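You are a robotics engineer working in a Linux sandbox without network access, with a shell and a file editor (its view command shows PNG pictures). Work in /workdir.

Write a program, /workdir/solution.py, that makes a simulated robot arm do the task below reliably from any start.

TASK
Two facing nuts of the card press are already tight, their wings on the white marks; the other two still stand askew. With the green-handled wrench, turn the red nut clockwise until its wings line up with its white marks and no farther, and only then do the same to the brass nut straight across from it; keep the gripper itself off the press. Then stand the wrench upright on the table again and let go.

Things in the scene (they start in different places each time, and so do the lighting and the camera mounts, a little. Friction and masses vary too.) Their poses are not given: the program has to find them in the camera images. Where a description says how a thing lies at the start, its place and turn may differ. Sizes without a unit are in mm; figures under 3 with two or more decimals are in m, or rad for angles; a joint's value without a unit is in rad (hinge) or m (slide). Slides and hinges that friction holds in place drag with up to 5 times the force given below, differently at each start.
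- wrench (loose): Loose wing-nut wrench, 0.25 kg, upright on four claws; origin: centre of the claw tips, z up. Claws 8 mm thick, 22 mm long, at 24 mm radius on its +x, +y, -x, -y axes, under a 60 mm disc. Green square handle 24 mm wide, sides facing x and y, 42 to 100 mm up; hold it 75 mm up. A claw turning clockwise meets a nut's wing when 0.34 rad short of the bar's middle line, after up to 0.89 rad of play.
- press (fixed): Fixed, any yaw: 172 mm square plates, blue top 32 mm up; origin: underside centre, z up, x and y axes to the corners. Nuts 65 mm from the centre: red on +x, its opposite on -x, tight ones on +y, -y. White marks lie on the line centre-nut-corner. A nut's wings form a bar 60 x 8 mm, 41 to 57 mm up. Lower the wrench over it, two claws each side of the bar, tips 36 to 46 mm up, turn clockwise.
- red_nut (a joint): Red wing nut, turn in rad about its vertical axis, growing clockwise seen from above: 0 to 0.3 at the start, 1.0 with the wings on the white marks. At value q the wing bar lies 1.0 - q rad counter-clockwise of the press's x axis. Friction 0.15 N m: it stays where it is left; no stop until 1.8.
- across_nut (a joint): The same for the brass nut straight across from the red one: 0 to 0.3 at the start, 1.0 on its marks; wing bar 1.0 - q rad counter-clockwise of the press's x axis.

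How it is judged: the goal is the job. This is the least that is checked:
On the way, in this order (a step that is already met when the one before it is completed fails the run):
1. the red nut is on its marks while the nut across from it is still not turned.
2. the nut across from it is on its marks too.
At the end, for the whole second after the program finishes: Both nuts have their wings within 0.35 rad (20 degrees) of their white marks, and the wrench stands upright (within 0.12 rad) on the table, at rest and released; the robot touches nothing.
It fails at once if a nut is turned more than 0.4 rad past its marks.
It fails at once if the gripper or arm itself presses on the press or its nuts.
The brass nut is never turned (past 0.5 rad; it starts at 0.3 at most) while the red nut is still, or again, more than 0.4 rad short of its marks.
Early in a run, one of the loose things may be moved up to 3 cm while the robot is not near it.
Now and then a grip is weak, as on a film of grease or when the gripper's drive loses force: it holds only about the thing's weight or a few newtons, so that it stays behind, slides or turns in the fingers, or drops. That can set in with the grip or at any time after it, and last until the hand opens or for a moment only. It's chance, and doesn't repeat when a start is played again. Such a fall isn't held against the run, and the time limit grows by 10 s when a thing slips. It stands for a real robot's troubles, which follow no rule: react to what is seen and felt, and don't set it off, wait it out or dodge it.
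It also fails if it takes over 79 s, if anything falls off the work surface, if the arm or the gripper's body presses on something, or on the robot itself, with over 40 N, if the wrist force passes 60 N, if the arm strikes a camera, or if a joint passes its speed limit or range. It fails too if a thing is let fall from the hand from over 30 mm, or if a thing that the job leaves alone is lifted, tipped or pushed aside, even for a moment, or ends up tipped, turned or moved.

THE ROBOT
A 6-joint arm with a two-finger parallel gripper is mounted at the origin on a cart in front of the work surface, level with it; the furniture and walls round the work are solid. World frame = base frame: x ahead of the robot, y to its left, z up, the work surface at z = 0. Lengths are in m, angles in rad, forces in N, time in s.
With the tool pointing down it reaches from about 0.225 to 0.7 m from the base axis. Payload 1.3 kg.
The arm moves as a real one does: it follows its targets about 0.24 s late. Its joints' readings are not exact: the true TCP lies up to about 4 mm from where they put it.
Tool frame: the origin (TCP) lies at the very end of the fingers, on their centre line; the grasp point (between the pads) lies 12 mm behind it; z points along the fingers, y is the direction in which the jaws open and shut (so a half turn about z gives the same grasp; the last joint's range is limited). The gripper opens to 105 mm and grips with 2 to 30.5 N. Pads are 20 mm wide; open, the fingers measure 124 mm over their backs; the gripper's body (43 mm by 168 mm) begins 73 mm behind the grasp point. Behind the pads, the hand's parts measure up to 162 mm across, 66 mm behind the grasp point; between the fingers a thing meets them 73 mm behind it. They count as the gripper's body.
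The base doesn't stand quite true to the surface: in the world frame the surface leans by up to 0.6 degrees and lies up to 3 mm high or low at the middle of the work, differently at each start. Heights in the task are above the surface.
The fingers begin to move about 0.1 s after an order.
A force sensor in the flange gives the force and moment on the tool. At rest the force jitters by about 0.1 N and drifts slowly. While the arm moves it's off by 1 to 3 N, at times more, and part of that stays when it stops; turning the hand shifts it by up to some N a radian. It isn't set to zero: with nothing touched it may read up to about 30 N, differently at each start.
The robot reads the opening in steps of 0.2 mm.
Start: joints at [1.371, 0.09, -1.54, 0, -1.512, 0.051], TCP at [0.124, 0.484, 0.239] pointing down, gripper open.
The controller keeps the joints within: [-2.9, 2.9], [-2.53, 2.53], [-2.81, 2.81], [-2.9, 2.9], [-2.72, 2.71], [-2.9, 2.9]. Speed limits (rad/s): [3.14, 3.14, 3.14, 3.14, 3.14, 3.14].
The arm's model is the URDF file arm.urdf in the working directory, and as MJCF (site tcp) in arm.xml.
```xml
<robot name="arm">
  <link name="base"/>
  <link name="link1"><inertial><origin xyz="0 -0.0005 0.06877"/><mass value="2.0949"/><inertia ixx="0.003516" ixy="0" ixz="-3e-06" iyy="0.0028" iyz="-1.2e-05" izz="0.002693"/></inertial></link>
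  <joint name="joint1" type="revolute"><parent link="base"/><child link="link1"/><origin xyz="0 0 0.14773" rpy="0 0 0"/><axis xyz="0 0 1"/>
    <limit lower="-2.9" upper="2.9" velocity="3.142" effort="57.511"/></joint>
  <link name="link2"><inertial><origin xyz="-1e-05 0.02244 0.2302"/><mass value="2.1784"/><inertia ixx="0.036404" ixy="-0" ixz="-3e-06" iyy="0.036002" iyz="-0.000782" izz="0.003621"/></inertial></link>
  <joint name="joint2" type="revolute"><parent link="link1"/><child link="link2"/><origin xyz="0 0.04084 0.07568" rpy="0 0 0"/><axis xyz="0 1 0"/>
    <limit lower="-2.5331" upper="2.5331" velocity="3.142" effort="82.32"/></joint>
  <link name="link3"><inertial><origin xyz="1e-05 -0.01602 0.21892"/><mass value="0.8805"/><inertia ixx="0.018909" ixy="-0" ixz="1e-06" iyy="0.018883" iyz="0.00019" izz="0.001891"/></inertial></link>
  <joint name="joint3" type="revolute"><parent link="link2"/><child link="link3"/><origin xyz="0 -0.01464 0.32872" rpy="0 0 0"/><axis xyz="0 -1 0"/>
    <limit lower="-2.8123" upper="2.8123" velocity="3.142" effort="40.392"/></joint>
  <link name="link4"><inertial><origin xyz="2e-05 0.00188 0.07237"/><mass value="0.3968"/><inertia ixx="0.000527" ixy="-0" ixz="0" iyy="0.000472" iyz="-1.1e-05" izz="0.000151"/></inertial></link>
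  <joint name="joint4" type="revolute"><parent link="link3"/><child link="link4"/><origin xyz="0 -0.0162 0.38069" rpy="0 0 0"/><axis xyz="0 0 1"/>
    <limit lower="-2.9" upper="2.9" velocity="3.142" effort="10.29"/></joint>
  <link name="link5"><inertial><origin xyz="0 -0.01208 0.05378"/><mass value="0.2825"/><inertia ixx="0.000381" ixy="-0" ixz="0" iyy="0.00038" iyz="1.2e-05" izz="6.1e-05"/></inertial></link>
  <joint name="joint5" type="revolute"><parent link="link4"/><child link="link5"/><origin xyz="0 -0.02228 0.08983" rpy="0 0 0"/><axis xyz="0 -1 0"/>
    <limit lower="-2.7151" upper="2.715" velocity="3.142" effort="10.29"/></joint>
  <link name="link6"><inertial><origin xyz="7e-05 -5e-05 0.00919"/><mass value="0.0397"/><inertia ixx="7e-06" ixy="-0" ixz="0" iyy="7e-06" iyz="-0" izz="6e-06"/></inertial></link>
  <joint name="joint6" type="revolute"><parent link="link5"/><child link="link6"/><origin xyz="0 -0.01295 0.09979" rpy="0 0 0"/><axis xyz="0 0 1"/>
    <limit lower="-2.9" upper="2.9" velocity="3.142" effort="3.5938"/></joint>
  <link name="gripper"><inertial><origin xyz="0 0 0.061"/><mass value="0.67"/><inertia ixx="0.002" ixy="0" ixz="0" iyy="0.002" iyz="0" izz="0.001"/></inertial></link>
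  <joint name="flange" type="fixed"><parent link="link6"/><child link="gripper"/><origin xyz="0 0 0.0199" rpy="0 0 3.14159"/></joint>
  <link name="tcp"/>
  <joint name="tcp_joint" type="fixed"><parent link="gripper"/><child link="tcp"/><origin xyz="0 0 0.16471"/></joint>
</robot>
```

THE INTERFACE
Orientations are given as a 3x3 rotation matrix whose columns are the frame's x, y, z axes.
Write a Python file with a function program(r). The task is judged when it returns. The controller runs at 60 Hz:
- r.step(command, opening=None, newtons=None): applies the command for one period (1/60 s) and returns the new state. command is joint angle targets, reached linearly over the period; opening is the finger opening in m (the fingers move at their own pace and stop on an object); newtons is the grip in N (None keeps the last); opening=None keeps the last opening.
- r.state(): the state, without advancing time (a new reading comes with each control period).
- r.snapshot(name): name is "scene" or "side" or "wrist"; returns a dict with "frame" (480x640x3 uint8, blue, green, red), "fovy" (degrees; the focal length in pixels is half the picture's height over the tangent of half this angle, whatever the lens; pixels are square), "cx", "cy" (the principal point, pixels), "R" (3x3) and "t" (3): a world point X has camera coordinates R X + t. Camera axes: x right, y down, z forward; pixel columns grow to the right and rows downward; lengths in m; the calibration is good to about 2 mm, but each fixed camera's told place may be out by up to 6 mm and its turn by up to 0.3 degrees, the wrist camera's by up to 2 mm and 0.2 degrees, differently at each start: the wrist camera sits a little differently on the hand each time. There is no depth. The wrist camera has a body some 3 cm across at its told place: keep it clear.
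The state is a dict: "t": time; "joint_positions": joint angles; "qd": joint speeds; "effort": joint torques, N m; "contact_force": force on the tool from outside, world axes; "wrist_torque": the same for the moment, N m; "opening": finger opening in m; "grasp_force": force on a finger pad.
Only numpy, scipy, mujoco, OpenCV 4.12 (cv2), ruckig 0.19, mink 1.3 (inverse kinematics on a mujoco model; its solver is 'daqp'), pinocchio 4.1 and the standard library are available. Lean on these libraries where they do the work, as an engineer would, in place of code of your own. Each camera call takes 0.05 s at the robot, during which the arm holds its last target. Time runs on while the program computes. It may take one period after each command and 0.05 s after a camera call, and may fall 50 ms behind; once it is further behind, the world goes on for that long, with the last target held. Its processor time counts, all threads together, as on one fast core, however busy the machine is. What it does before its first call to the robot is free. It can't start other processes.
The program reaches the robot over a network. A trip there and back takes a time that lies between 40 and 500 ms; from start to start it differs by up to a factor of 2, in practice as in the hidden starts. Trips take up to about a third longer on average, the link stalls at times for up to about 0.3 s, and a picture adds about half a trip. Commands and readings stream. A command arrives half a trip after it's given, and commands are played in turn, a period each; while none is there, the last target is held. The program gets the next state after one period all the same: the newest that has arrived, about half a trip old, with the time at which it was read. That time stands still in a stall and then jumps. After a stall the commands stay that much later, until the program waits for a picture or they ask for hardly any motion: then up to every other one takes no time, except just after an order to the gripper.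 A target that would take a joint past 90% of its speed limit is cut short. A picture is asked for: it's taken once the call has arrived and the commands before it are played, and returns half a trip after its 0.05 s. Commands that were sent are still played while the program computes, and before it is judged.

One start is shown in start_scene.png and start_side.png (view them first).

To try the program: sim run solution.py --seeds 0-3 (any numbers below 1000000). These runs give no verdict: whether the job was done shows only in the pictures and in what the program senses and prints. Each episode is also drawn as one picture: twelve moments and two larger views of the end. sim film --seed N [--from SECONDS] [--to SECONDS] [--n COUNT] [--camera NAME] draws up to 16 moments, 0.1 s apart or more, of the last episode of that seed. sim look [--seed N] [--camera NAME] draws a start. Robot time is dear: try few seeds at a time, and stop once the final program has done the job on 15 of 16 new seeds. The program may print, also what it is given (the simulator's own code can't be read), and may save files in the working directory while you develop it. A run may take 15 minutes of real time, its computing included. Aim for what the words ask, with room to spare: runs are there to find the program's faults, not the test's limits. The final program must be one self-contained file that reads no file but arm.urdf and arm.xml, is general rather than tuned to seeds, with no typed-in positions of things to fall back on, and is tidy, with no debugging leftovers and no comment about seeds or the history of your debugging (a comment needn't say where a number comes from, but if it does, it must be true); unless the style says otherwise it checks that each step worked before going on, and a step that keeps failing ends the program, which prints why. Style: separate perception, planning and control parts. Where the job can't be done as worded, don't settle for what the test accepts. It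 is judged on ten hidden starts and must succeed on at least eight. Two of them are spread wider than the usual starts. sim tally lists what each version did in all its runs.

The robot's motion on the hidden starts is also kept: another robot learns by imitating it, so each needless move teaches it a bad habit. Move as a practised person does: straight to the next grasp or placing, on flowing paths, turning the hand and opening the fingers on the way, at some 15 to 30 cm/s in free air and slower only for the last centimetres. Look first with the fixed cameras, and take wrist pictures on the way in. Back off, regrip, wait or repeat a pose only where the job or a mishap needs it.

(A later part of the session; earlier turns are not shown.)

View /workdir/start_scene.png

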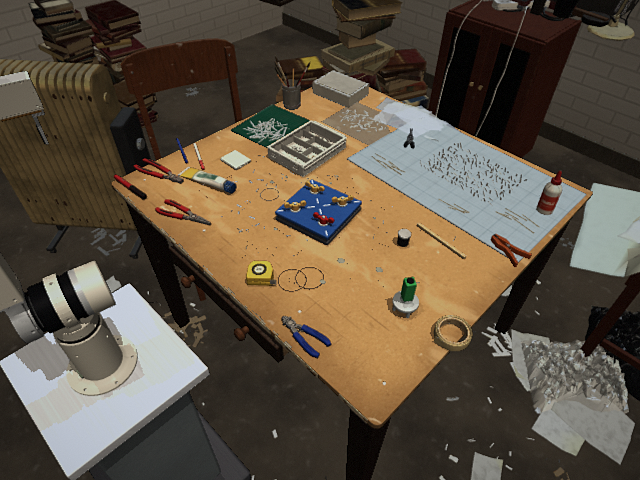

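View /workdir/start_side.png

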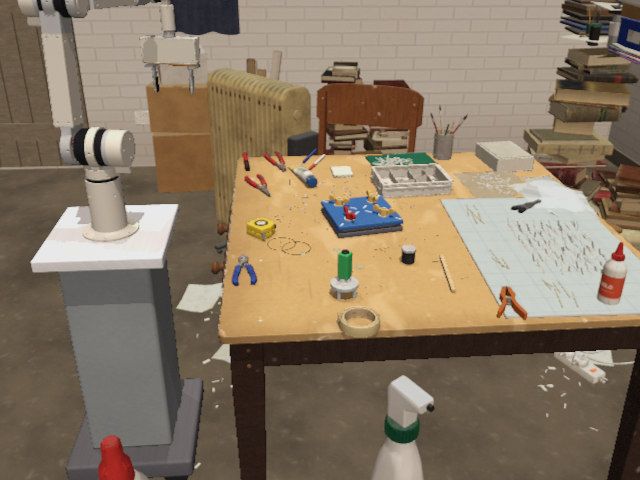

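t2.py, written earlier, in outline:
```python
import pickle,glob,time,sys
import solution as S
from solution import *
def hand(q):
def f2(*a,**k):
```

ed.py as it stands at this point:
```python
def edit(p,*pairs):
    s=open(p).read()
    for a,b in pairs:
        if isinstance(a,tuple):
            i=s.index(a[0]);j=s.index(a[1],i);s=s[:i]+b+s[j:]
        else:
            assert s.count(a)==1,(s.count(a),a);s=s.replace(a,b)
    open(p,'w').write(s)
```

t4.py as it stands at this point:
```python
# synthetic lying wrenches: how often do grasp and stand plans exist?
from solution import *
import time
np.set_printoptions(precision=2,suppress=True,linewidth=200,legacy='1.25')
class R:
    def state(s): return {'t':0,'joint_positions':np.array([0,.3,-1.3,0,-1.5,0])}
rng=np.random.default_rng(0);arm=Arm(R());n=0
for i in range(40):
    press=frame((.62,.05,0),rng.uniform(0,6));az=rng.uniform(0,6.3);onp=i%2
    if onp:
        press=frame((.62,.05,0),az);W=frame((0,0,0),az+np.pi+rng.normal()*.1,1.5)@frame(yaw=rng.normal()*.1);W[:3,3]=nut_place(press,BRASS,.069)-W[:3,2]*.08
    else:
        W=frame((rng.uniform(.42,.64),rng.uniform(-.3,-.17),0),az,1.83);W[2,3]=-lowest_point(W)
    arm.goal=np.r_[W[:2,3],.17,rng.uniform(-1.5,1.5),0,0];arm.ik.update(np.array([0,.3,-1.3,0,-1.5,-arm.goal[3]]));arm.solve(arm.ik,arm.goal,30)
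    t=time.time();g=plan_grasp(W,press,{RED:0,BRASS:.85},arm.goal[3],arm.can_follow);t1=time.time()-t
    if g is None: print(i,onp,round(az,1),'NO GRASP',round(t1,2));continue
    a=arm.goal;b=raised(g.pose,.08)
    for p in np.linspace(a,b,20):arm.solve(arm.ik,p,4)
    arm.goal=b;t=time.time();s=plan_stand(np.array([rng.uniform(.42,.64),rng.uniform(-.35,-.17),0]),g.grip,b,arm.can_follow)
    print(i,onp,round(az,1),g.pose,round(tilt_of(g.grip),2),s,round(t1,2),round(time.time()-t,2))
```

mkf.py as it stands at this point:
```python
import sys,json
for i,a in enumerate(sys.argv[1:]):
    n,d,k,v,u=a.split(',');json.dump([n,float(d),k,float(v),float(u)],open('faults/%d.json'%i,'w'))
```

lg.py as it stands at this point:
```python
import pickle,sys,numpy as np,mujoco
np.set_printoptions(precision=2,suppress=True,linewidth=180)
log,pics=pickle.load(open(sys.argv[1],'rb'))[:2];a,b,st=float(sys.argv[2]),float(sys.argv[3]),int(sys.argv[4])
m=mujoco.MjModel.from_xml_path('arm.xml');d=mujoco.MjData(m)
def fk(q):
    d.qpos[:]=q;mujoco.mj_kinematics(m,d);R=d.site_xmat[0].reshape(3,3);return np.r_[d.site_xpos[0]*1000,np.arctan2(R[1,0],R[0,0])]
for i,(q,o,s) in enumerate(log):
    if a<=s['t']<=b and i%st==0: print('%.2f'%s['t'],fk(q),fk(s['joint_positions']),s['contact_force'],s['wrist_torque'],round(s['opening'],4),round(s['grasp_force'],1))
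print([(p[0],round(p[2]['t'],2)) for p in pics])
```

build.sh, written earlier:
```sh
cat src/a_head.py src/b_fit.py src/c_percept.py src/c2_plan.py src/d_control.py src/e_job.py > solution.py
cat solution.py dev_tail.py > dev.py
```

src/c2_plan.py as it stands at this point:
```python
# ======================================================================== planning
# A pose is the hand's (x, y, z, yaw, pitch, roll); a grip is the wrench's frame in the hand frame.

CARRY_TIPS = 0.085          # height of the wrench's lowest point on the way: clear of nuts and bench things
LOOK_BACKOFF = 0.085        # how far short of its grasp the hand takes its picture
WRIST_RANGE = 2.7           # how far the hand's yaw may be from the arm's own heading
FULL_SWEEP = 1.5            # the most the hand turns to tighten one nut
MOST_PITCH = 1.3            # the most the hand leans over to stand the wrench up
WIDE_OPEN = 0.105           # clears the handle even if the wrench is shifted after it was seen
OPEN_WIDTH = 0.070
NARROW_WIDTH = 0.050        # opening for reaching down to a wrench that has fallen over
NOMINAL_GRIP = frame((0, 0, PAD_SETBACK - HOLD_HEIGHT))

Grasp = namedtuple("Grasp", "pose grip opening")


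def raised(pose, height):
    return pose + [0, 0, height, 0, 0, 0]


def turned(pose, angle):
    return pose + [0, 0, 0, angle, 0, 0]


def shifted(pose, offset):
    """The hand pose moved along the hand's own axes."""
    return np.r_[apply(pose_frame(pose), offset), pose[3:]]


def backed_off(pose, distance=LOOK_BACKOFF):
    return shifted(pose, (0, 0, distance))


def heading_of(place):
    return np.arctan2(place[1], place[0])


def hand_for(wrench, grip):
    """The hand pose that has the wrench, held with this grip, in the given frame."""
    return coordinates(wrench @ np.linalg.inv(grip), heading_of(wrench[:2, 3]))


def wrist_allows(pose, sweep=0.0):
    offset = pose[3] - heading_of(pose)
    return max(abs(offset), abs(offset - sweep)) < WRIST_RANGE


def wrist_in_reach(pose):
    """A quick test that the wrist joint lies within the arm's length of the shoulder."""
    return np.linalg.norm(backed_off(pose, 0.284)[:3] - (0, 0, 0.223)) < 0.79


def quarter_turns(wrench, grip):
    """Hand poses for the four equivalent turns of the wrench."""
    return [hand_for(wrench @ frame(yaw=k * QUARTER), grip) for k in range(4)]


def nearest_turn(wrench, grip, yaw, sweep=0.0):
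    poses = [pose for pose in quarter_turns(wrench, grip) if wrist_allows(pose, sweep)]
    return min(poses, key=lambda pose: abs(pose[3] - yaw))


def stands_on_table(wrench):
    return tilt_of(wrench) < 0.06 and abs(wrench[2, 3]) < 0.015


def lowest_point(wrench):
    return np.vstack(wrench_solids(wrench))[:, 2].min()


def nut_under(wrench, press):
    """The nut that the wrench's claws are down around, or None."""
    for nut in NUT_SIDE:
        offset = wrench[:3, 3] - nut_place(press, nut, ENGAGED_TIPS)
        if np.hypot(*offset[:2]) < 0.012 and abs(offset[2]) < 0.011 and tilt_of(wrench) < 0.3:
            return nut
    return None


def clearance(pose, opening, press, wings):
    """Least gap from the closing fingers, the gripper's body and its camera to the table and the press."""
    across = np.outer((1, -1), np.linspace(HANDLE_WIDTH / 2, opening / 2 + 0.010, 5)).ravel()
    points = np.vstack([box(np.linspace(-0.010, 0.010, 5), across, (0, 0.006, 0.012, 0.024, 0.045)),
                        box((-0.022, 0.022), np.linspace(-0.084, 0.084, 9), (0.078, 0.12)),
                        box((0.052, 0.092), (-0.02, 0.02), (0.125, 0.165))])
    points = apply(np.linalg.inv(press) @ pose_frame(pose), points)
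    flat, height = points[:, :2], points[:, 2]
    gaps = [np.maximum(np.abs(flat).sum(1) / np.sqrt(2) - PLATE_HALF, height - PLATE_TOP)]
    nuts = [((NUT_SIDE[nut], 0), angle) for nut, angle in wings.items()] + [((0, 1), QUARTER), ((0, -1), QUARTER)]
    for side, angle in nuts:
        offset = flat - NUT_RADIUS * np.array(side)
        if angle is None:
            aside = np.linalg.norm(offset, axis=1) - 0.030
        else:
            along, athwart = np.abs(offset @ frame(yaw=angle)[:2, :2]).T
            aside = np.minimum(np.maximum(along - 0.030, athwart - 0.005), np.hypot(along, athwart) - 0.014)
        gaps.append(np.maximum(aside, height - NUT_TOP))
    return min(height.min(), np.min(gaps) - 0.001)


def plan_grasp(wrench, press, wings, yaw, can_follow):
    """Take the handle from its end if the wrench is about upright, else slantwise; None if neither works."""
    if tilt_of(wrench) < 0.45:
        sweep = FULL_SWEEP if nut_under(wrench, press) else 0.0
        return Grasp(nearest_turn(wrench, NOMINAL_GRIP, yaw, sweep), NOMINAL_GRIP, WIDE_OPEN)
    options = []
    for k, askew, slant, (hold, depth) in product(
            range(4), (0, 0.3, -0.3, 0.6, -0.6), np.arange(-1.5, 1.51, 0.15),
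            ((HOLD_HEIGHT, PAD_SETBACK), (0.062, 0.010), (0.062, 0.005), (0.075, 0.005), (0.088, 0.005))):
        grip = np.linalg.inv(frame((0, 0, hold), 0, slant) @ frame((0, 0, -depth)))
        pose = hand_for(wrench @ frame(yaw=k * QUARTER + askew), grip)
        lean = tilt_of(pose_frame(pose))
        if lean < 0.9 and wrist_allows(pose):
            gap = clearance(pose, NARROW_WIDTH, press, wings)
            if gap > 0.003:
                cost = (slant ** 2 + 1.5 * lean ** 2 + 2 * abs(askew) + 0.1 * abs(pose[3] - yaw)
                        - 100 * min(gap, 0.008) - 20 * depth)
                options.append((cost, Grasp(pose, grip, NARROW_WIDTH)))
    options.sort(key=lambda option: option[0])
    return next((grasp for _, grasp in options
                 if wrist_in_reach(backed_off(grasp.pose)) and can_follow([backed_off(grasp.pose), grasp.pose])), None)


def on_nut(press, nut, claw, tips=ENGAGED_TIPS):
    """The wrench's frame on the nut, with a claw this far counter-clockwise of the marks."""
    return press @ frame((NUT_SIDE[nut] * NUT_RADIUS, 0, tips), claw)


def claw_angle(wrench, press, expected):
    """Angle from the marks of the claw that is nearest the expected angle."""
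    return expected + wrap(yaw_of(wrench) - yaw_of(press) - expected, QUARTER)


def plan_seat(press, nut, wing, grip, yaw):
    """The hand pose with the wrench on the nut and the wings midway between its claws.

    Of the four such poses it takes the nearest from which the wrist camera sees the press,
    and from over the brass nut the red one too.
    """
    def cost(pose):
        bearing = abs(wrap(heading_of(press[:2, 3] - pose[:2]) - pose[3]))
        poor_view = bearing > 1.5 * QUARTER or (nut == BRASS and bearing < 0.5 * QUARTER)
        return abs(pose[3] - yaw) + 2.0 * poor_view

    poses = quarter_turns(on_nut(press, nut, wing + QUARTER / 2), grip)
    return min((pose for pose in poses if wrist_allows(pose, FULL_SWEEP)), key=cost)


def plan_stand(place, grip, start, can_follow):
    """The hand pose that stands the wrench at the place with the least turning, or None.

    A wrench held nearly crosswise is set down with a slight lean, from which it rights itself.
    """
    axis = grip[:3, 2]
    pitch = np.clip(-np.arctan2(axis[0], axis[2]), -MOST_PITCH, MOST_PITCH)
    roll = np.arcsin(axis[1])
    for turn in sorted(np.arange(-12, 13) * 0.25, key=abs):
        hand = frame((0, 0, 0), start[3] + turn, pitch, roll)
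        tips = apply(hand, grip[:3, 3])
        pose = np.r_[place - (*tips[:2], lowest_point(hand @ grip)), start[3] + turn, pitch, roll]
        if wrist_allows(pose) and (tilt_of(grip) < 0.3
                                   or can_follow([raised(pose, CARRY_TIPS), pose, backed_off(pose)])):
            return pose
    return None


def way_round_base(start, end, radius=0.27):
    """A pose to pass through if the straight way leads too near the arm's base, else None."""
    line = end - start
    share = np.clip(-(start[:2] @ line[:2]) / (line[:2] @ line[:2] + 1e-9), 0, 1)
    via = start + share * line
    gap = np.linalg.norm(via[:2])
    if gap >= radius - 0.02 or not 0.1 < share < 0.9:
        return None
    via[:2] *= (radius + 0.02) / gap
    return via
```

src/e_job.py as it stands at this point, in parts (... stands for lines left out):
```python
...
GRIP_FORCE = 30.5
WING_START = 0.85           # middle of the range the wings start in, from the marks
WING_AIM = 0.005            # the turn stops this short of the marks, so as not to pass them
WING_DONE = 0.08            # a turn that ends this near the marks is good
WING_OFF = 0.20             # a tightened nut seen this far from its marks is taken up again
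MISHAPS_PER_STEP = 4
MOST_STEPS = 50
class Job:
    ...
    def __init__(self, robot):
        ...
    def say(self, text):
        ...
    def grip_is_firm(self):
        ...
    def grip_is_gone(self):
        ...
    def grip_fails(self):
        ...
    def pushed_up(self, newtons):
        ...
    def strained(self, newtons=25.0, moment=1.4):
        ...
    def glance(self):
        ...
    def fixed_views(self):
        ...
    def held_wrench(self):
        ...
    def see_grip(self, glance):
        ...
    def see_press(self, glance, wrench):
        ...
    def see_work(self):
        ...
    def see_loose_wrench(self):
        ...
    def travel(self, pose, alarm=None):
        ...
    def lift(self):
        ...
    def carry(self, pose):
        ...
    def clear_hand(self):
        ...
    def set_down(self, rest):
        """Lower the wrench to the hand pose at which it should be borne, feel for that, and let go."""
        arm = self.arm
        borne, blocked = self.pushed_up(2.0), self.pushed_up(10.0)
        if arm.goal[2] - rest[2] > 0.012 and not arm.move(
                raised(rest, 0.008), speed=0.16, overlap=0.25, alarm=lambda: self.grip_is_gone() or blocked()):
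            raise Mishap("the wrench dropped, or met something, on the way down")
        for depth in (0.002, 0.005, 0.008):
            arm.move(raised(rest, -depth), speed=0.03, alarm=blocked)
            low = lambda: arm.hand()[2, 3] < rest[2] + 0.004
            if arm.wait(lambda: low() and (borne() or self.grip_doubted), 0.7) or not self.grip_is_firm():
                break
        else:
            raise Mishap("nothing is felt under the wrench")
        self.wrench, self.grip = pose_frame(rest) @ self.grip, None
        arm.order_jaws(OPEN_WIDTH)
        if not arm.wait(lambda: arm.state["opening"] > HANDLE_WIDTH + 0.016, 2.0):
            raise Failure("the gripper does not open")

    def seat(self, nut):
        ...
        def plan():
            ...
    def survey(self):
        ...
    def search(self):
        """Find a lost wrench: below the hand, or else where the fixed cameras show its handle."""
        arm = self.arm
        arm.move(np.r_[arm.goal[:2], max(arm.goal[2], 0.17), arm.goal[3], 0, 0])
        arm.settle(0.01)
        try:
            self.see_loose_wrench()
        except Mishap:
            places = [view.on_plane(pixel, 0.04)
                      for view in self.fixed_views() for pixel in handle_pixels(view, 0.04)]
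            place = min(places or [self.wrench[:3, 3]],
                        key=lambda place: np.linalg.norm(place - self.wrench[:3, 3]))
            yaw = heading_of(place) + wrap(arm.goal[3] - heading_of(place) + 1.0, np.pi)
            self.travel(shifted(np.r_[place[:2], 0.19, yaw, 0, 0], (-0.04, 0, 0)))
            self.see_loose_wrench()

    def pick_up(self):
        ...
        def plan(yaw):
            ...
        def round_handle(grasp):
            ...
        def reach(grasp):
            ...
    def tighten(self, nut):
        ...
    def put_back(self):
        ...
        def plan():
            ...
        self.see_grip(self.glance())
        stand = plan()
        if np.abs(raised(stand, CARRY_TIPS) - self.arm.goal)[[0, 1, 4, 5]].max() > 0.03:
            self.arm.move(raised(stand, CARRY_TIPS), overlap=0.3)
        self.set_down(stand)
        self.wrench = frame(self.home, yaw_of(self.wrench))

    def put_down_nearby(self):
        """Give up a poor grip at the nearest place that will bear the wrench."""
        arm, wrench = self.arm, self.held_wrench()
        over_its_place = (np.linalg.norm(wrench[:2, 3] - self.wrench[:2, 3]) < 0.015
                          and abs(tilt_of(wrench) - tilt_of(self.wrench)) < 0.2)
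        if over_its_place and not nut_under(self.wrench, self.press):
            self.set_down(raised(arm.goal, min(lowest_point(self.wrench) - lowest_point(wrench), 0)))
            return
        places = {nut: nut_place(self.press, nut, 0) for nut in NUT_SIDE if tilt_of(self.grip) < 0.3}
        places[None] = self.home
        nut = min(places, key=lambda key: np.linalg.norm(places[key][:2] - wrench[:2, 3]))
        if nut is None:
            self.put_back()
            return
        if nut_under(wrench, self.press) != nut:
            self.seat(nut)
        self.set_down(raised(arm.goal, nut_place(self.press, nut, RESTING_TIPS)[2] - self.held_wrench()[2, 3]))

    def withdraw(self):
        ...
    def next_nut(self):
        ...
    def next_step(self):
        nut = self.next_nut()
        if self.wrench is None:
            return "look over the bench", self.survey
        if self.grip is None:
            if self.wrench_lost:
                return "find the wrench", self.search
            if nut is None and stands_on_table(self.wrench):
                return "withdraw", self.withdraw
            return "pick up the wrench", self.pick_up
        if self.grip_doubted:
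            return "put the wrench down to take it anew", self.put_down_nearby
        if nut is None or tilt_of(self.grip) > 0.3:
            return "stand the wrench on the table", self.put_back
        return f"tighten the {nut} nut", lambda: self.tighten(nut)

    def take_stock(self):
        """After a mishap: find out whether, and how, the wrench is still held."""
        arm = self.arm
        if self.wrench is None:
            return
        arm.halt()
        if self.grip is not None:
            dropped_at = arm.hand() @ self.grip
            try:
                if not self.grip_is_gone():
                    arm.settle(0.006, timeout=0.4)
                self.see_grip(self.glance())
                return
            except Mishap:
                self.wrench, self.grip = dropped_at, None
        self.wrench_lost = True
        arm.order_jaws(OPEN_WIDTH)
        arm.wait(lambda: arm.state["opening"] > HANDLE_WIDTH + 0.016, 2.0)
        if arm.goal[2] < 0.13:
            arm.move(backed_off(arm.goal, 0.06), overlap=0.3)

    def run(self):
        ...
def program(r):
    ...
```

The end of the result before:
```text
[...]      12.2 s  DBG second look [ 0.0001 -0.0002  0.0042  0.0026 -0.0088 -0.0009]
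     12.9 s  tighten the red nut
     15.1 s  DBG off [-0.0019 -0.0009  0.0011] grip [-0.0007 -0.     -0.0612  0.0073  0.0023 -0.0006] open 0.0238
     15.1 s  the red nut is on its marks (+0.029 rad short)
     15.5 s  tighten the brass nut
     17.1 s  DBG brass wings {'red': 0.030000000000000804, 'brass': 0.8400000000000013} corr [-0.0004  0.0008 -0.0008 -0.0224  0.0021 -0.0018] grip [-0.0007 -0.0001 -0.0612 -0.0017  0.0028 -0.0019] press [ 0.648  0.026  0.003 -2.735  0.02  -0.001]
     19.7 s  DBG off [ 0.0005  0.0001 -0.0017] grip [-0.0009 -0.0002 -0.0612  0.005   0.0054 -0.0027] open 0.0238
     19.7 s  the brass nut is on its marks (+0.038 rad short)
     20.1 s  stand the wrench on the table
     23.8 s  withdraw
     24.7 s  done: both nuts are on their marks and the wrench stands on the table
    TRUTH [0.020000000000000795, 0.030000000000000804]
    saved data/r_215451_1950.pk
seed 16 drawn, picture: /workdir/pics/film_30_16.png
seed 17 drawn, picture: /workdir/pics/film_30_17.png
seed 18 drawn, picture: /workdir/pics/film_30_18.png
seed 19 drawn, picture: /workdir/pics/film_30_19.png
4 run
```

```bash
cd /workdir; cat > t5.py <<'E'
from t2 import *
log,pics=pickle.load(open(sys.argv[1],'rb'));ims=[];print([(i,p[0],round(p[2]['t'],1)) for i,p in enumerate(pics)])
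cam=WristCamera(pics[0][1],hand(pics[0][2]['joint_positions']),pics[0][2]['opening']);P=find_press([View(p[1]) for p in pics[1:3]])
for k in [k for k in range(int(sys.argv[2]),len(pics)) if pics[k][0]=='wrist'][:4]:
    g=cam.glance(pics[k][1],pics[k][2]['opening']);sh();W=find_wrench_anyhow(g.view,g.gripper);print(k,sh(),None if W is None else (coordinates(W),tilt_of(W)))
    im=pics[k][1]['frame'].copy()
    if W is not None:
        for p in wrench_parts(g.view,W):
            for u in outline(g.view,W,p.points,3)[1]: im[int(round(u[1]))%480,int(round(u[0]))%640]=(255,0,255)
    ims.append(cv2.resize(im,None,fx=1.3,fy=1.3))
cv2.imwrite('pics/a.png',np.hstack(ims))
E
python t5.py data/r_215402_1925.pk 7
```

View /workdir/pics/a.png

```text
[(0, 'wrist', 0.1), (1, 'scene', 0.2), (2, 'side', 0.3), (3, 'wrist', 3.9), (4, 'wrist', 5.0), (5, 'wrist', 8.7), (6, 'wrist', 11.4), (7, 'wrist', 13.5), (8, 'wrist', 14.8), (9, 'scene', 14.9), (10, 'side', 15.0), (11, 'wrist', 17.0)]
7 [(0.39, 51), (0.6, 74), (0.52, 87), (0.4, 52), (0.54, 91), (0.57, 69), (0.51, 89), (0.58, 71)] None
8 [] None
11 [(0.73, 80), (0.72, 79), (0.72, 79), (0.72, 79), (0.73, 80), (0.73, 80), (0.71, 77), (0.69, 75)] (array([0.578, 0.29 , 0.036, 2.953, 1.353, 3.043]), 1.7873859853311853)
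```

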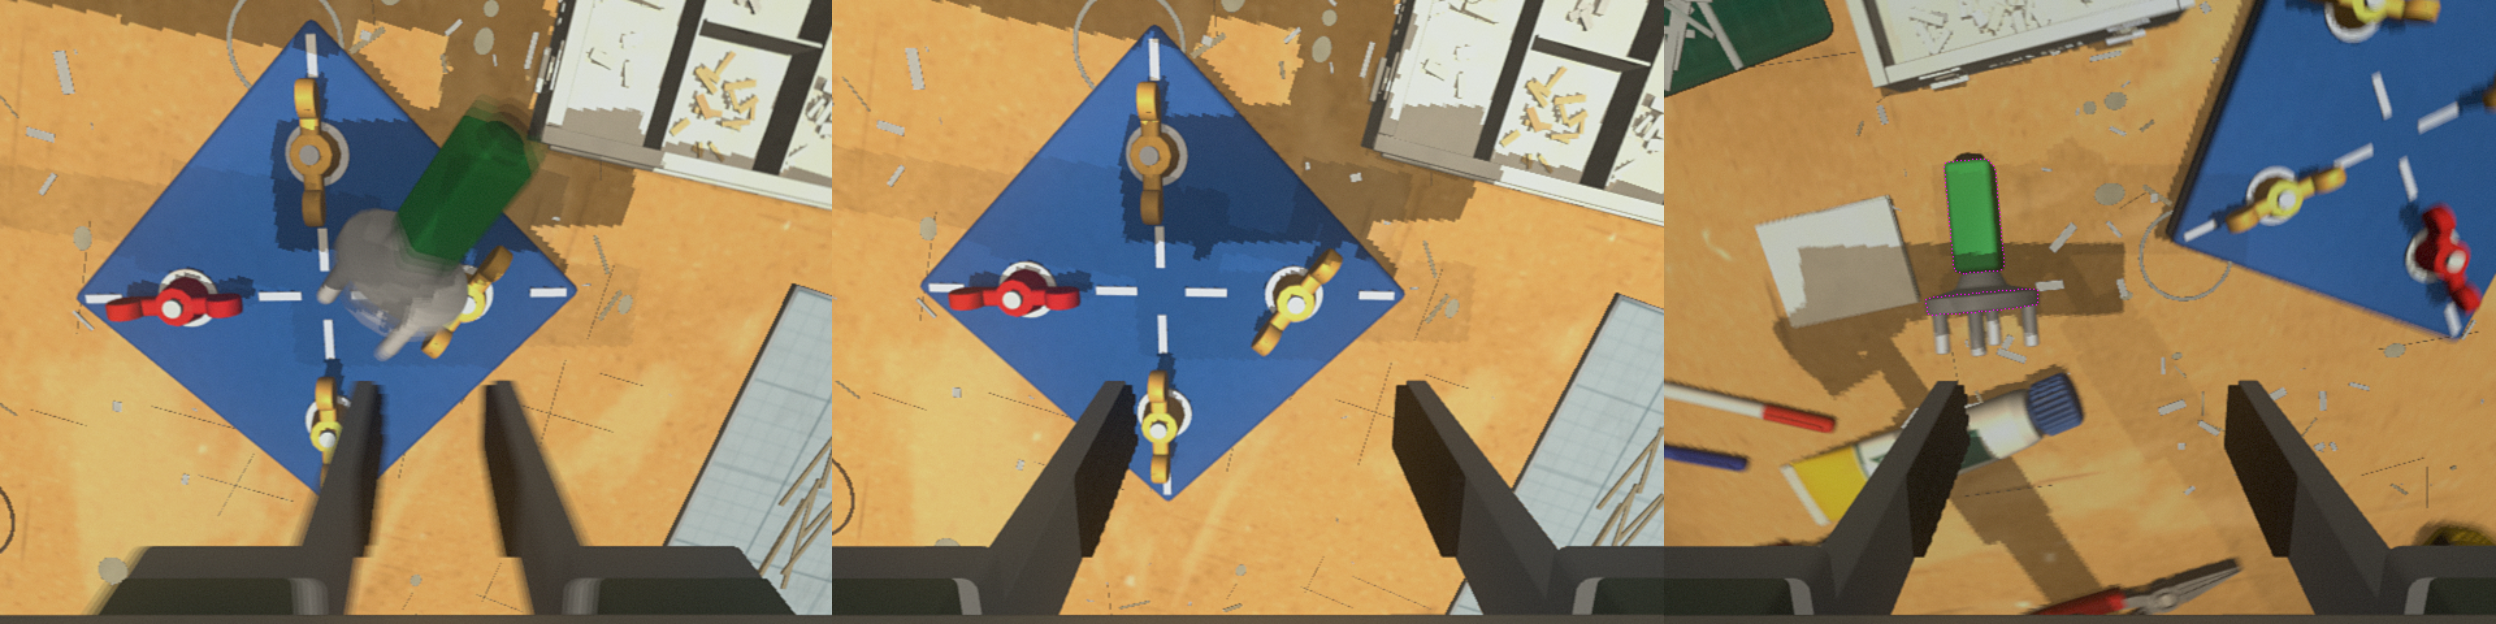

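```bash
cd /workdir; python - <<'E'
from ed import edit
edit('src/c2_plan.py',
("np.arange(-1.5, 1.51, 0.15)","np.arange(-1.95, 1.96, 0.15)"),
("                        - 100 * min(gap, 0.008) - 20 * depth)","                        + 2 * (abs(slant) > MOST_SLANT) - 100 * min(gap, 0.008) - 20 * depth)"),
("WIDE_OPEN = 0.105 ","MOST_SLANT = 1.56           # the most the wrench may lie across the hand for that\nWIDE_OPEN = 0.105 "),
("def way_round_base",'''def plan_lay(place, grip, start):
    """The hand pose that lays a crosswise wrench at the place, its handle not pointing away from the arm."""
    for turn in sorted(np.arange(-12, 13) * 0.25, key=abs):
        wrench = frame((0, 0, 0), start[3] + turn, *start[4:]) @ grip
        middle = apply(wrench, (0, 0, HANDLE_TOP / 2))
        pose = np.r_[place - (*middle[:2], lowest_point(wrench)), start[3] + turn, start[4:]]
        if wrench[:2, 2] @ place[:2] < -0.1 and wrist_allows(pose):
            return pose
    return None


def way_round_base'''))
edit('src/e_job.py',
("    def put_down_nearby",'''    def lay_down(self):
        """Bring a wrench that could only be taken crosswise to where it can be taken better."""
        rest = plan_lay(self.home, self.grip, self.arm.goal)
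        if rest is None:
            raise Failure("the arm can't turn the fallen wrench round")
        self.carry(raised(rest, CARRY_TIPS))
        self.set_down(rest)

    def put_down_nearby'''),
('''        if nut is None:
            self.put_back()
            return
''','''        if nut is None:
            (self.lay_down if tilt_of(self.grip) > MOST_SLANT else self.put_back)()
            return
'''),
('''        if nut is None or tilt_of(self.grip) > 0.3:
''','''        if tilt_of(self.grip) > MOST_SLANT:
            return "lay the wrench down nearer", self.lay_down
        if nut is None or tilt_of(self.grip) > 0.3:
'''),
('''(-0.04, 0, 0)))
            self.see_loose_wrench()''','''(-0.04, 0, 0)))
            arm.settle(0.01)
            self.see_loose_wrench()'''),
("        arm.order_jaws(OPEN_WIDTH)\n        if not arm.wait","        arm.order_jaws(OPEN_WIDTH if tilt_of(self.wrench) < 0.45 else NARROW_WIDTH)\n        if not arm.wait"))
E
sh build.sh; python t4.py | grep -c NO; python mkf.py "tighten the brass,1.0,open,0.032,0.4"; sim run dev.py --seeds 15 | grep -v "DBG [orb]";  python mkf.py "tighten the brass,1.0,open,0.032,0.4" "tighten the red,1.9,open,0.032,0.4" "stand the,0.9,open,0.032,0.4" ; sim run dev.py --seeds 20-22| grep -v "DBG [orb]"
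```

```text
0
seed 15: ran (30.53 s, 0.69 s of it while the program computed)
  peaks (forces smoothed over 0.04 s; joint_speed as a share of its limit): {'wrist_N': 5.36, 'joint_speed': 0.48}
  printed:
    FAULT ['tighten the brass', 1.0, 'open', 0.032, 0.4]
      0.0 s  look over the bench
      0.3 s  pick up the wrench
      3.9 s  DBG wrench [ 0.5194 -0.1979 -0.0036  0.0263 -0.0127 -0.0029] corr [ 0.0023  0.0001 -0.0019 -0.0544  0.0078 -0.0094] grasp [ 0.519 -0.198  0.059  1.597  0.003 -0.013]
      5.0 s  DBG second look [ 0.0183  0.0176  0.0007 -0.0076 -0.0091  0.0042]
      6.3 s  tighten the red nut
     11.3 s  mishap: the red nut stopped 0.13 rad short of its marks
     11.4 s  tighten the red nut
     12.2 s  the red nut is on its marks (+0.018 rad short)
     12.6 s  tighten the brass nut
       INJECT 13.5917 open 0.032
     13.8 s  mishap: the grip failed, or the wrench met something, on the way
     14.8 s  find the wrench
     15.5 s  pick up the wrench
     16.4 s  DBG wrench [ 0.6648  0.0614  0.0314  0.1874 -0.014   0.011 ] corr [-0.0005 -0.0008 -0.0013  0.0102 -0.0019 -0.0025] grasp [ 0.664  0.061  0.094  1.758 -0.011 -0.014]
     17.5 s  DBG second look [ 0.0002  0.0007  0.0001 -0.0063  0.0043  0.0026]
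     18.1 s  tighten the brass nut
     21.9 s  the brass nut is on its marks (+0.033 rad short)
     22.4 s  stand the wrench on the table
     26.0 s  withdraw
     27.0 s  done: both nuts are on their marks and the wrench stands on the table
    TRUTH [0.020000000000000573, 0.020000000000000573]
    saved data/r_215586_2068.pk
seed 15 drawn, picture: /workdir/pics/film_31_15.png
1 run
seed 20: ran (22.52 s, 0.32 s of it while the program computed)
  peaks (forces smoothed over 0.04 s; joint_speed as a share of its limit): {'wrist_N': 3.44, 'joint_speed': 0.52}
  printed:
    FAULT ['stand the', 0.9, 'open', 0.032, 0.4]
      0.0 s  look over the bench
      0.3 s  pick up the wrench
      4.4 s  DBG wrench [ 0.5343 -0.3462  0.0044  1.047  -0.0005 -0.0157] corr [-0.0044 -0.0236  0.0058 -0.0154 -0.0014 -0.0085] grasp [ 0.533 -0.346  0.067  1.047 -0.    -0.016]
      5.4 s  DBG second look [-0.0006 -0.0002 -0.0004  0.0187 -0.001  -0.0007]
      6.0 s  tighten the red nut
     11.2 s  the red nut is on its marks (+0.034 rad short)
     11.6 s  tighten the brass nut
     16.0 s  the brass nut is on its marks (+0.030 rad short)
     16.4 s  stand the wrench on the table
       INJECT 17.3333 open 0.032
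     17.5 s  mishap: the grip failed, or the wrench met something, on the way
     18.5 s  find the wrench
     19.2 s  withdraw
     19.5 s  done: both nuts are on their marks and the wrench stands on the table
    TRUTH [0.030000000000000804, 0.030000000000000804]
    saved data/r_215623_2095.pk
seed 21: ran (76.48 s, 6.5 s of it while the program computed)
  peaks (forces smoothed over 0.04 s; joint_speed as a share of its limit): {'wrist_N': 4.41, 'joint_speed': 0.58}
  printed:
    FAULT ['tighten the red', 1.9, 'open', 0.032, 0.4]
      0.0 s  look over the bench
      0.4 s  pick up the wrench
      4.4 s  DBG wrench [ 0.5342 -0.3789  0.0038  0.8434  0.0014 -0.0029] corr [ 0.0082 -0.0339  0.006  -0.0225  0.0061 -0.0034] grasp [ 0.534 -0.379  0.067  0.843  0.001 -0.003]
      5.6 s  DBG second look [-0.0006  0.0005  0.0007  0.0016 -0.0011 -0.0024]
      6.3 s  tighten the red nut
       INJECT 8.2417 open 0.032
      8.5 s  mishap: the grip failed, or the wrench met something, on the way
      9.7 s  find the wrench
     10.4 s  pick up the wrench
     12.2 s  DBG wrench [ 0.5523 -0.0565  0.0597  1.4726  1.1038  1.2867] corr [-0.0031  0.0192 -0.0027 -0.0974  0.0097 -0.2664] grasp [ 0.637 -0.044  0.066  0.101  0.24  -0.152]
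     15.3 s  mishap: the grip on the handle is not firm
     16.3 s  find the wrench
     17.3 s  pick up the wrench
     18.9 s  DBG wrench [ 0.5521 -0.0565  0.0598  1.4699  1.1111  1.2862] corr [-0.0005 -0.0009 -0.0003  0.0049 -0.0049  0.011 ] grasp [ 0.637 -0.043  0.066  0.209  0.242  0.147]
     21.7 s  mishap: the grip on the handle is not firm
     21.9 s  the grip is weak, or the wrench has moved in the fingers
     21.9 s  put the wrench down to take it anew
     22.5 s  pick up the wrench
     24.6 s  DBG wrench [ 0.5511 -0.0566  0.0597  1.4756  1.106   1.2925] corr [-0.0044  0.0147 -0.0004 -0.0798 -0.0089 -0.2099] grasp [ 0.636 -0.044  0.066  0.099  0.243 -0.154]
     27.7 s  mishap: the grip on the handle is not firm
     27.9 s  the grip is weak, or the wrench has moved in the fingers
     27.9 s  put the wrench down to take it anew
     30.9 s  mishap: the wrench is not seen in the hand
     31.5 s  find the wrench
     33.9 s  pick up the wrench
     35.8 s  DBG wrench [ 0.5843 -0.3558  0.0388 -2.7265  1.3109 -3.0966] corr [-0.0131 -0.0271  0.0032  0.0721 -0.2669  0.3034] grasp [ 0.639 -0.335  0.013  0.37   0.18  -0.012]
     39.2 s  lay the wrench down nearer
     42.4 s  pick up the wrench
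     45.0 s  DBG wrench [ 0.513  -0.4229  0.0388 -2.0083  1.3147 -3.1306] corr [ 0.002   0.0019  0.0017  0.0097 -0.0035  0.0124] grasp [ 0.538 -0.372  0.02   1.12   0.777 -0.004]
     47.9 s  stand the wrench on the table
     52.9 s  pick up the wrench
     55.6 s  DBG wrench [ 0.5353 -0.3781  0.0041  1.1234  0.0036 -0.0038] corr [ 0.0012  0.001  -0.0003  0.0044  0.0036 -0.0038] grasp [ 0.535 -0.378  0.067  1.123  0.004 -0.004]
     56.8 s  DBG second look [-0.0006  0.0001  0.0003  0.0031 -0.0021 -0.0002]
     57.5 s  tighten the red nut
     62.7 s  the red nut is on its marks (+0.022 rad short)
     63.1 s  tighten the brass nut
     67.3 s  the brass nut is on its marks (+0.029 rad short)
     67.7 s  stand the wrench on the table
     71.9 s  withdraw
     72.8 s  done: both nuts are on their marks and the wrench stands on the table
    TRUTH [0.010000000000000786, 0.020000000000000573]
    saved data/r_215693_2094.pk
seed 22: ran (29.27 s, 0.52 s of it while the program computed)
  peaks (forces smoothed over 0.04 s; joint_speed as a share of its limit): {'wrist_N': 3.36, 'joint_speed': 0.57}
  printed:
    FAULT ['tighten the brass', 1.0, 'open', 0.032, 0.4]
      0.0 s  look over the bench
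      0.3 s  pick up the wrench
      3.7 s  DBG wrench [ 0.4934 -0.1478 -0.0004  0.812  -0.0056 -0.0048] corr [ 0.0085 -0.0003  0.0012  0.0853 -0.0007 -0.0059] grasp [ 0.493 -0.148  0.063  0.812 -0.006 -0.005]
      5.0 s  DBG second look [ 0.017  -0.0107  0.0007 -0.0002 -0.0015  0.0002]
      6.3 s  tighten the red nut
     11.4 s  the red nut is on its marks (+0.032 rad short)
     11.8 s  tighten the brass nut
       INJECT 12.8667 open 0.032
     13.1 s  mishap: the grip failed, or the wrench met something, on the way
     14.1 s  find the wrench
     14.8 s  pick up the wrench
     15.8 s  DBG wrench [ 0.6265  0.0299  0.0309  0.8463 -0.0047 -0.0042] corr [ 0.0001 -0.0001 -0.0004  0.0085  0.002   0.0004] grasp [ 0.626  0.03   0.094 -0.725 -0.004  0.005]
     16.8 s  DBG second look [-0.0005 -0.0004  0.0006 -0.0002 -0.0033 -0.    ]
     17.4 s  tighten the brass nut
     21.5 s  the brass nut is on its marks (+0.026 rad short)
     21.9 s  stand the wrench on the table
     25.1 s  withdraw
     26.0 s  done: both nuts are on their marks and the wrench stands on the table
    TRUTH [0.030000000000000804, 0.010000000000000786]
    saved data/r_215632_2096.pk
seed 20 drawn, picture: /workdir/pics/film_34_20.png
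seed 21 drawn, picture: /workdir/pics/film_34_21.png
seed 22 drawn, picture: /workdir/pics/film_34_22.png
3 run
```

```bash
cd /workdir; python lg.py data/r_215586_2068.pk 10.2 11.6 4; python lg.py data/r_215693_2094.pk 14.6 15.5 4;python lg.py data/r_215693_2094.pk 27.2 31 10; python t5.py data/r_215693_2094.pk 7
```

View /workdir/pics/a.png

```text
10.25 [589.83  46.23 103.76   1.15] [590.06  46.79 103.78   1.5 ] [-5.55 -3.39  7.22] [0.3  0.18 0.4 ] 0.0238 30.5
10.32 [589.8   46.24 103.76   1.07] [590.15  46.86 103.92   1.42] [-4.93 -3.17  7.34] [0.29 0.16 0.71] 0.0248 30.7
10.38 [589.78  46.24 103.76   0.99] [590.17  46.9  103.94   1.34] [-5.02 -3.26  7.67] [0.21 0.11 0.84] 0.025 31.2
10.45 [589.75  46.24 103.76   0.91] [590.19  46.86 103.95   1.26] [-3.83 -4.33  7.42] [0.19 0.02 0.83] 0.025 31.2
10.52 [589.72  46.24 103.76   0.83] [590.2   46.81 103.95   1.19] [-3.57 -4.74  7.74] [ 0.14 -0.08  0.81] 0.025 31.2
10.58 [589.7   46.25 103.76   0.76] [590.22  46.77 103.96   1.11] [-2.65 -4.26  7.13] [ 0.1  -0.14  0.8 ] 0.025 31.2
10.65 [589.68  46.25 103.76   0.7 ] [590.23  46.74 103.96   1.03] [-3.06 -4.32  6.2 ] [ 0.04 -0.21  0.79] 0.025 31.2
10.72 [589.67  46.25 103.76   0.66] [590.24  46.7  103.96   0.95] [-1.85 -5.05  6.2 ] [-0.02 -0.27  0.77] 0.025 31.2
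10.78 [589.66  46.25 103.76   0.64] [590.25  46.66 103.96   0.87] [-1.71 -5.33  6.27] [-0.08 -0.31  0.76] 0.025 31.2
10.85 [589.66  46.25 103.76   0.63] [590.25  46.63 103.96   0.81] [-1.21 -5.98  6.5 ] [-0.13 -0.34  0.74] 0.025 31.2
10.92 [589.66  46.25 103.76   0.63] [590.26  46.6  103.97   0.75] [-0.89 -6.18  6.24] [-0.18 -0.38  0.74] 0.025 31.2
10.94 [589.66  46.25 103.76   0.63] [590.26  46.59 103.97   0.74] [-1.3  -6.51  6.22] [-0.2  -0.38  0.74] 0.025 31.2
10.94 [589.66  46.25 103.76   0.63] [590.26  46.59 103.97   0.74] [-1.3  -6.51  6.22] [-0.2  -0.38  0.74] 0.025 31.2
11.12 [589.66  46.25 103.76   0.63] [590.29  46.56 103.97   0.67] [-1.35 -6.84  6.21] [-0.26 -0.36  0.7 ] 0.025 31.2
11.46 [589.66  46.25 103.76   0.63] [590.26  46.55 103.95   0.63] [-0.75 -7.76  7.34] [-0.29 -0.41  0.68] 0.025 31.2
11.53 [589.65  46.23 103.78   0.63] [590.25  46.55 103.95   0.63] [-0.62 -7.51  7.29] [-0.29 -0.41  0.69] 0.025 31.2
11.59 [589.6   46.14 103.87   0.61] [590.25  46.54 103.94   0.63] [-0.75 -7.43  7.77] [-0.29 -0.43  0.69] 0.025 31.2
[('wrist', 0.1), ('scene', 0.23), ('side', 0.35), ('wrist', 3.92), ('wrist', 5.01), ('wrist', 8.6), ('wrist', 11.3), ('wrist', 11.43), ('wrist', 12.18), ('wrist', 14.31), ('wrist', 15.48), ('wrist', 16.45), ('wrist', 17.48), ('wrist', 19.35), ('wrist', 21.95), ('wrist', 24.44), ('wrist', 26.97), ('wrist', 28.98)]
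14.64 [637.41 -43.78  65.99   0.1 ] [639.05 -42.36  73.23   0.1 ] [-10.23   7.12  -1.3 ] [-0.1  -0.39  0.03] 0.0501 0.0
14.70 [637.41 -43.78  65.99   0.1 ] [638.41 -42.86  70.78   0.1 ] [-10.47   6.82  -1.21] [-0.11 -0.4   0.03] 0.0501 0.0
14.78 [637.41 -43.78  65.99   0.1 ] [637.93 -43.27  68.71   0.1 ] [-10.41   6.62  -1.05] [-0.1  -0.39  0.03] 0.0501 0.0
14.84 [637.41 -43.78  65.99   0.1 ] [637.75 -43.49  67.67   0.1 ] [-10.37   7.26  -0.59] [-0.09 -0.39  0.03] 0.0501 0.0
14.91 [637.41 -43.78  65.99   0.1 ] [637.68 -43.6   67.09   0.1 ] [-10.57   6.9   -0.54] [-0.1  -0.39  0.02] 0.0501 0.0
14.97 [637.41 -43.78  65.99   0.1 ] [637.64 -43.67  66.74   0.1 ] [-10.38   6.87  -1.  ] [-0.09 -0.39  0.03] 0.0501 0.0
15.03 [637.41 -43.78  65.99   0.1 ] [637.61 -43.7   66.53   0.1 ] [-10.5    6.91  -0.53] [-0.1  -0.39  0.03] 0.0464 0.0
15.11 [637.41 -43.78  65.99   0.1 ] [637.58 -43.76  66.36   0.1 ] [-9.86  5.98 -0.41] [-0.22 -0.41  0.09] 0.0325 7.7
15.17 [637.41 -43.78  65.99   0.1 ] [637.5  -43.96  66.3    0.1 ] [-10.53   6.53  -0.72] [-0.18 -0.37  0.06] 0.0315 30.5
15.24 [637.41 -43.78  65.99   0.1 ] [637.51 -43.99  66.25   0.1 ] [-10.43   6.57  -0.48] [-0.18 -0.35  0.05] 0.0315 30.5
15.30 [637.41 -43.78  65.99   0.1 ] [637.52 -43.99  66.23   0.1 ] [-10.51   6.52  -0.67] [-0.2  -0.36  0.06] 0.0315 30.5
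[('wrist', 0.11), ('scene', 0.25), ('side', 0.38), ('wrist', 4.41), ('wrist', 5.63), ('wrist', 9.13), ('wrist', 10.38), ('wrist', 12.16), ('wrist', 15.45), ('wrist', 17.27), ('wrist', 18.88), ('wrist', 21.86), ('wrist', 24.57), ('wrist', 27.86), ('wrist', 30.86), ('wrist', 31.18), ('wrist', 33.9), ('wrist', 35.76), ('wrist', 45.0), ('wrist', 51.28), ('wrist', 55.65), ('wrist', 56.77), ('wrist', 59.88), ('wrist', 62.7), ('wrist', 64.62), ('wrist', 67.28), ('wrist', 70.23), ('wrist', 72.83), ('wrist', 75.06)]
27.26 [636.28 -43.97  65.69   0.1 ] [636.59 -43.73  67.12   0.1 ] [-10.55   6.9   -1.07] [-0.09 -0.39  0.04] 0.0501 0.0
27.43 [636.28 -43.97  65.69   0.1 ] [636.48 -43.89  66.21   0.1 ] [-10.32   6.34  -0.84] [-0.09 -0.39  0.04] 0.0474 0.0
27.60 [636.28 -43.97  65.69   0.1 ] [636.35 -44.18  65.97   0.1 ] [-10.59   6.14  -1.  ] [-0.15 -0.38  0.06] 0.0315 30.5
28.07 [636.28 -43.97  65.8    0.1 ] [636.38 -44.2   65.86   0.1 ] [-10.8    6.08  -0.39] [-0.19 -0.36  0.07] 0.0315 30.5
28.23 [636.28 -43.97  73.7    0.1 ] [636.38 -44.19  65.85   0.1 ] [-10.64   6.22  -0.43] [-0.2  -0.37  0.08] 0.0315 30.5
28.40 [636.07 -44.82  91.99   0.1 ] [635.7  -44.14  66.86   0.1 ] [-10.28   6.77  -3.15] [-0.01 -0.61  0.04] 0.0315 30.5
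28.57 [633.45 -55.31 102.76   0.1 ] [633.81 -44.16  76.5    0.1 ] [-10.73   7.03  -5.37] [ 0.03 -0.68  0.03] 0.0315 30.5
28.74 [627.41 -79.44 108.47   0.1 ] [636.74 -48.41  95.05   0.1 ] [-9.85  7.81 -4.21] [ 0.02 -0.67  0.01] 0.0315 30.5
28.90 [ 620.27 -107.99  115.06    0.1 ] [634.04 -62.48 103.85   0.1 ] [-9.56  7.75 -4.73] [ 0.03 -0.55 -0.01] 0.0315 30.5
29.07 [ 613.12 -136.57  121.66    0.1 ] [628.18 -86.35 110.91   0.1 ] [-9.46  7.92 -3.86] [-0.01 -0.4  -0.05] 0.0315 30.5
29.23 [ 605.98 -165.15  128.26    0.1 ] [ 621.23 -113.51  117.66    0.1 ] [-9.07  7.63 -3.98] [-0.03 -0.22 -0.09] 0.0315 30.5
29.40 [ 598.83 -193.73  134.86    0.1 ] [ 613.87 -141.16  124.01    0.1 ] [-8.82  6.69 -3.86] [-0.02 -0.01 -0.09] 0.0315 30.5
29.57 [ 591.68 -222.31  141.46    0.1 ] [ 606.11 -169.99  130.53    0.1 ] [-8.73  6.7  -3.55] [-0.03  0.19 -0.14] 0.0315 30.5
29.74 [ 584.53 -250.89  148.06    0.1 ] [ 598.76 -197.21  136.76    0.11] [-7.85  6.97 -3.83] [-0.02  0.37 -0.14] 0.0315 30.5
29.90 [ 577.38 -279.47  154.66    0.1 ] [ 591.68 -223.27  142.65    0.11] [-8.33  7.76 -2.66] [-0.01  0.54 -0.17] 0.0315 30.5
30.07 [ 570.24 -308.05  161.26    0.1 ] [ 583.56 -252.7   148.84    0.1 ] [-8.6   7.72 -3.16] [ 0.    0.72 -0.17] 0.0315 30.5
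30.24 [ 563.09 -336.63  167.86    0.1 ] [ 576.56 -282.13  159.29    0.11] [-7.47  8.14 -1.92] [ 0.02  0.85 -0.17] 0.0315 30.5
30.41 [ 556.83 -361.67  173.65    0.1 ] [ 568.93 -310.16  164.8     0.1 ] [-6.73  7.28 -1.62] [ 0.03  1.   -0.18] 0.0315 30.5
30.57 [ 553.87 -373.5   176.38    0.1 ] [ 561.46 -336.94  168.67    0.09] [-7.44  6.93 -0.29] [ 0.05  1.15 -0.16] 0.0315 30.5
[('wrist', 0.11), ('scene', 0.25), ('side', 0.38), ('wrist', 4.41), ('wrist', 5.63), ('wrist', 9.13), ('wrist', 10.38), ('wrist', 12.16), ('wrist', 15.45), ('wrist', 17.27), ('wrist', 18.88), ('wrist', 21.86), ('wrist', 24.57), ('wrist', 27.86), ('wrist', 30.86), ('wrist', 31.18), ('wrist', 33.9), ('wrist', 35.76), ('wrist', 45.0), ('wrist', 51.28), ('wrist', 55.65), ('wrist', 56.77), ('wrist', 59.88), ('wrist', 62.7), ('wrist', 64.62), ('wrist', 67.28), ('wrist', 70.23), ('wrist', 72.83), ('wrist', 75.06)]
[(0, 'wrist', 0.1), (1, 'scene', 0.2), (2, 'side', 0.4), (3, 'wrist', 4.4), (4, 'wrist', 5.6), (5, 'wrist', 9.1), (6, 'wrist', 10.4), (7, 'wrist', 12.2), (8, 'wrist', 15.4), (9, 'wrist', 17.3), (10, 'wrist', 18.9), (11, 'wrist', 21.9), (12, 'wrist', 24.6), (13, 'wrist', 27.9), (14, 'wrist', 30.9), (15, 'wrist', 31.2), (16, 'wrist', 33.9), (17, 'wrist', 35.8), (18, 'wrist', 45.0), (19, 'wrist', 51.3), (20, 'wrist', 55.6), (21, 'wrist', 56.8), (22, 'wrist', 59.9), (23, 'wrist', 62.7), (24, 'wrist', 64.6), (25, 'wrist', 67.3), (26, 'wrist', 70.2), (27, 'wrist', 72.8), (28, 'wrist', 75.1)]
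7 [(0.86, 125), (0.64, 93), (0.86, 126), (0.77, 80), (0.63, 92), (0.86, 125), (0.85, 124), (0.87, 90)] (array([ 0.552, -0.057,  0.06 ,  1.491,  1.093,  1.306]), 1.4500707324204265)
8 [(0.26, 20), (0.33, 20), (0.24, 14), (0.17, 11), (0.26, 21), (0.34, 17), (0.25, 14), (0.19, 12)] None
9 [(0.84, 119), (0.67, 95), (0.68, 96), (0.68, 96), (0.84, 118), (0.84, 118), (0.84, 119), (0.85, 88)] (array([ 0.552, -0.056,  0.06 ,  1.471,  1.123,  1.29 ]), 1.450233677361471)
10 [(0.88, 129), (0.88, 129), (0.63, 92), (0.63, 91), (0.88, 91), (0.64, 93), (0.64, 93), (0.75, 76)] (array([ 0.552, -0.057,  0.06 ,  1.497,  1.096,  1.313]), 1.4541710550855786)
```

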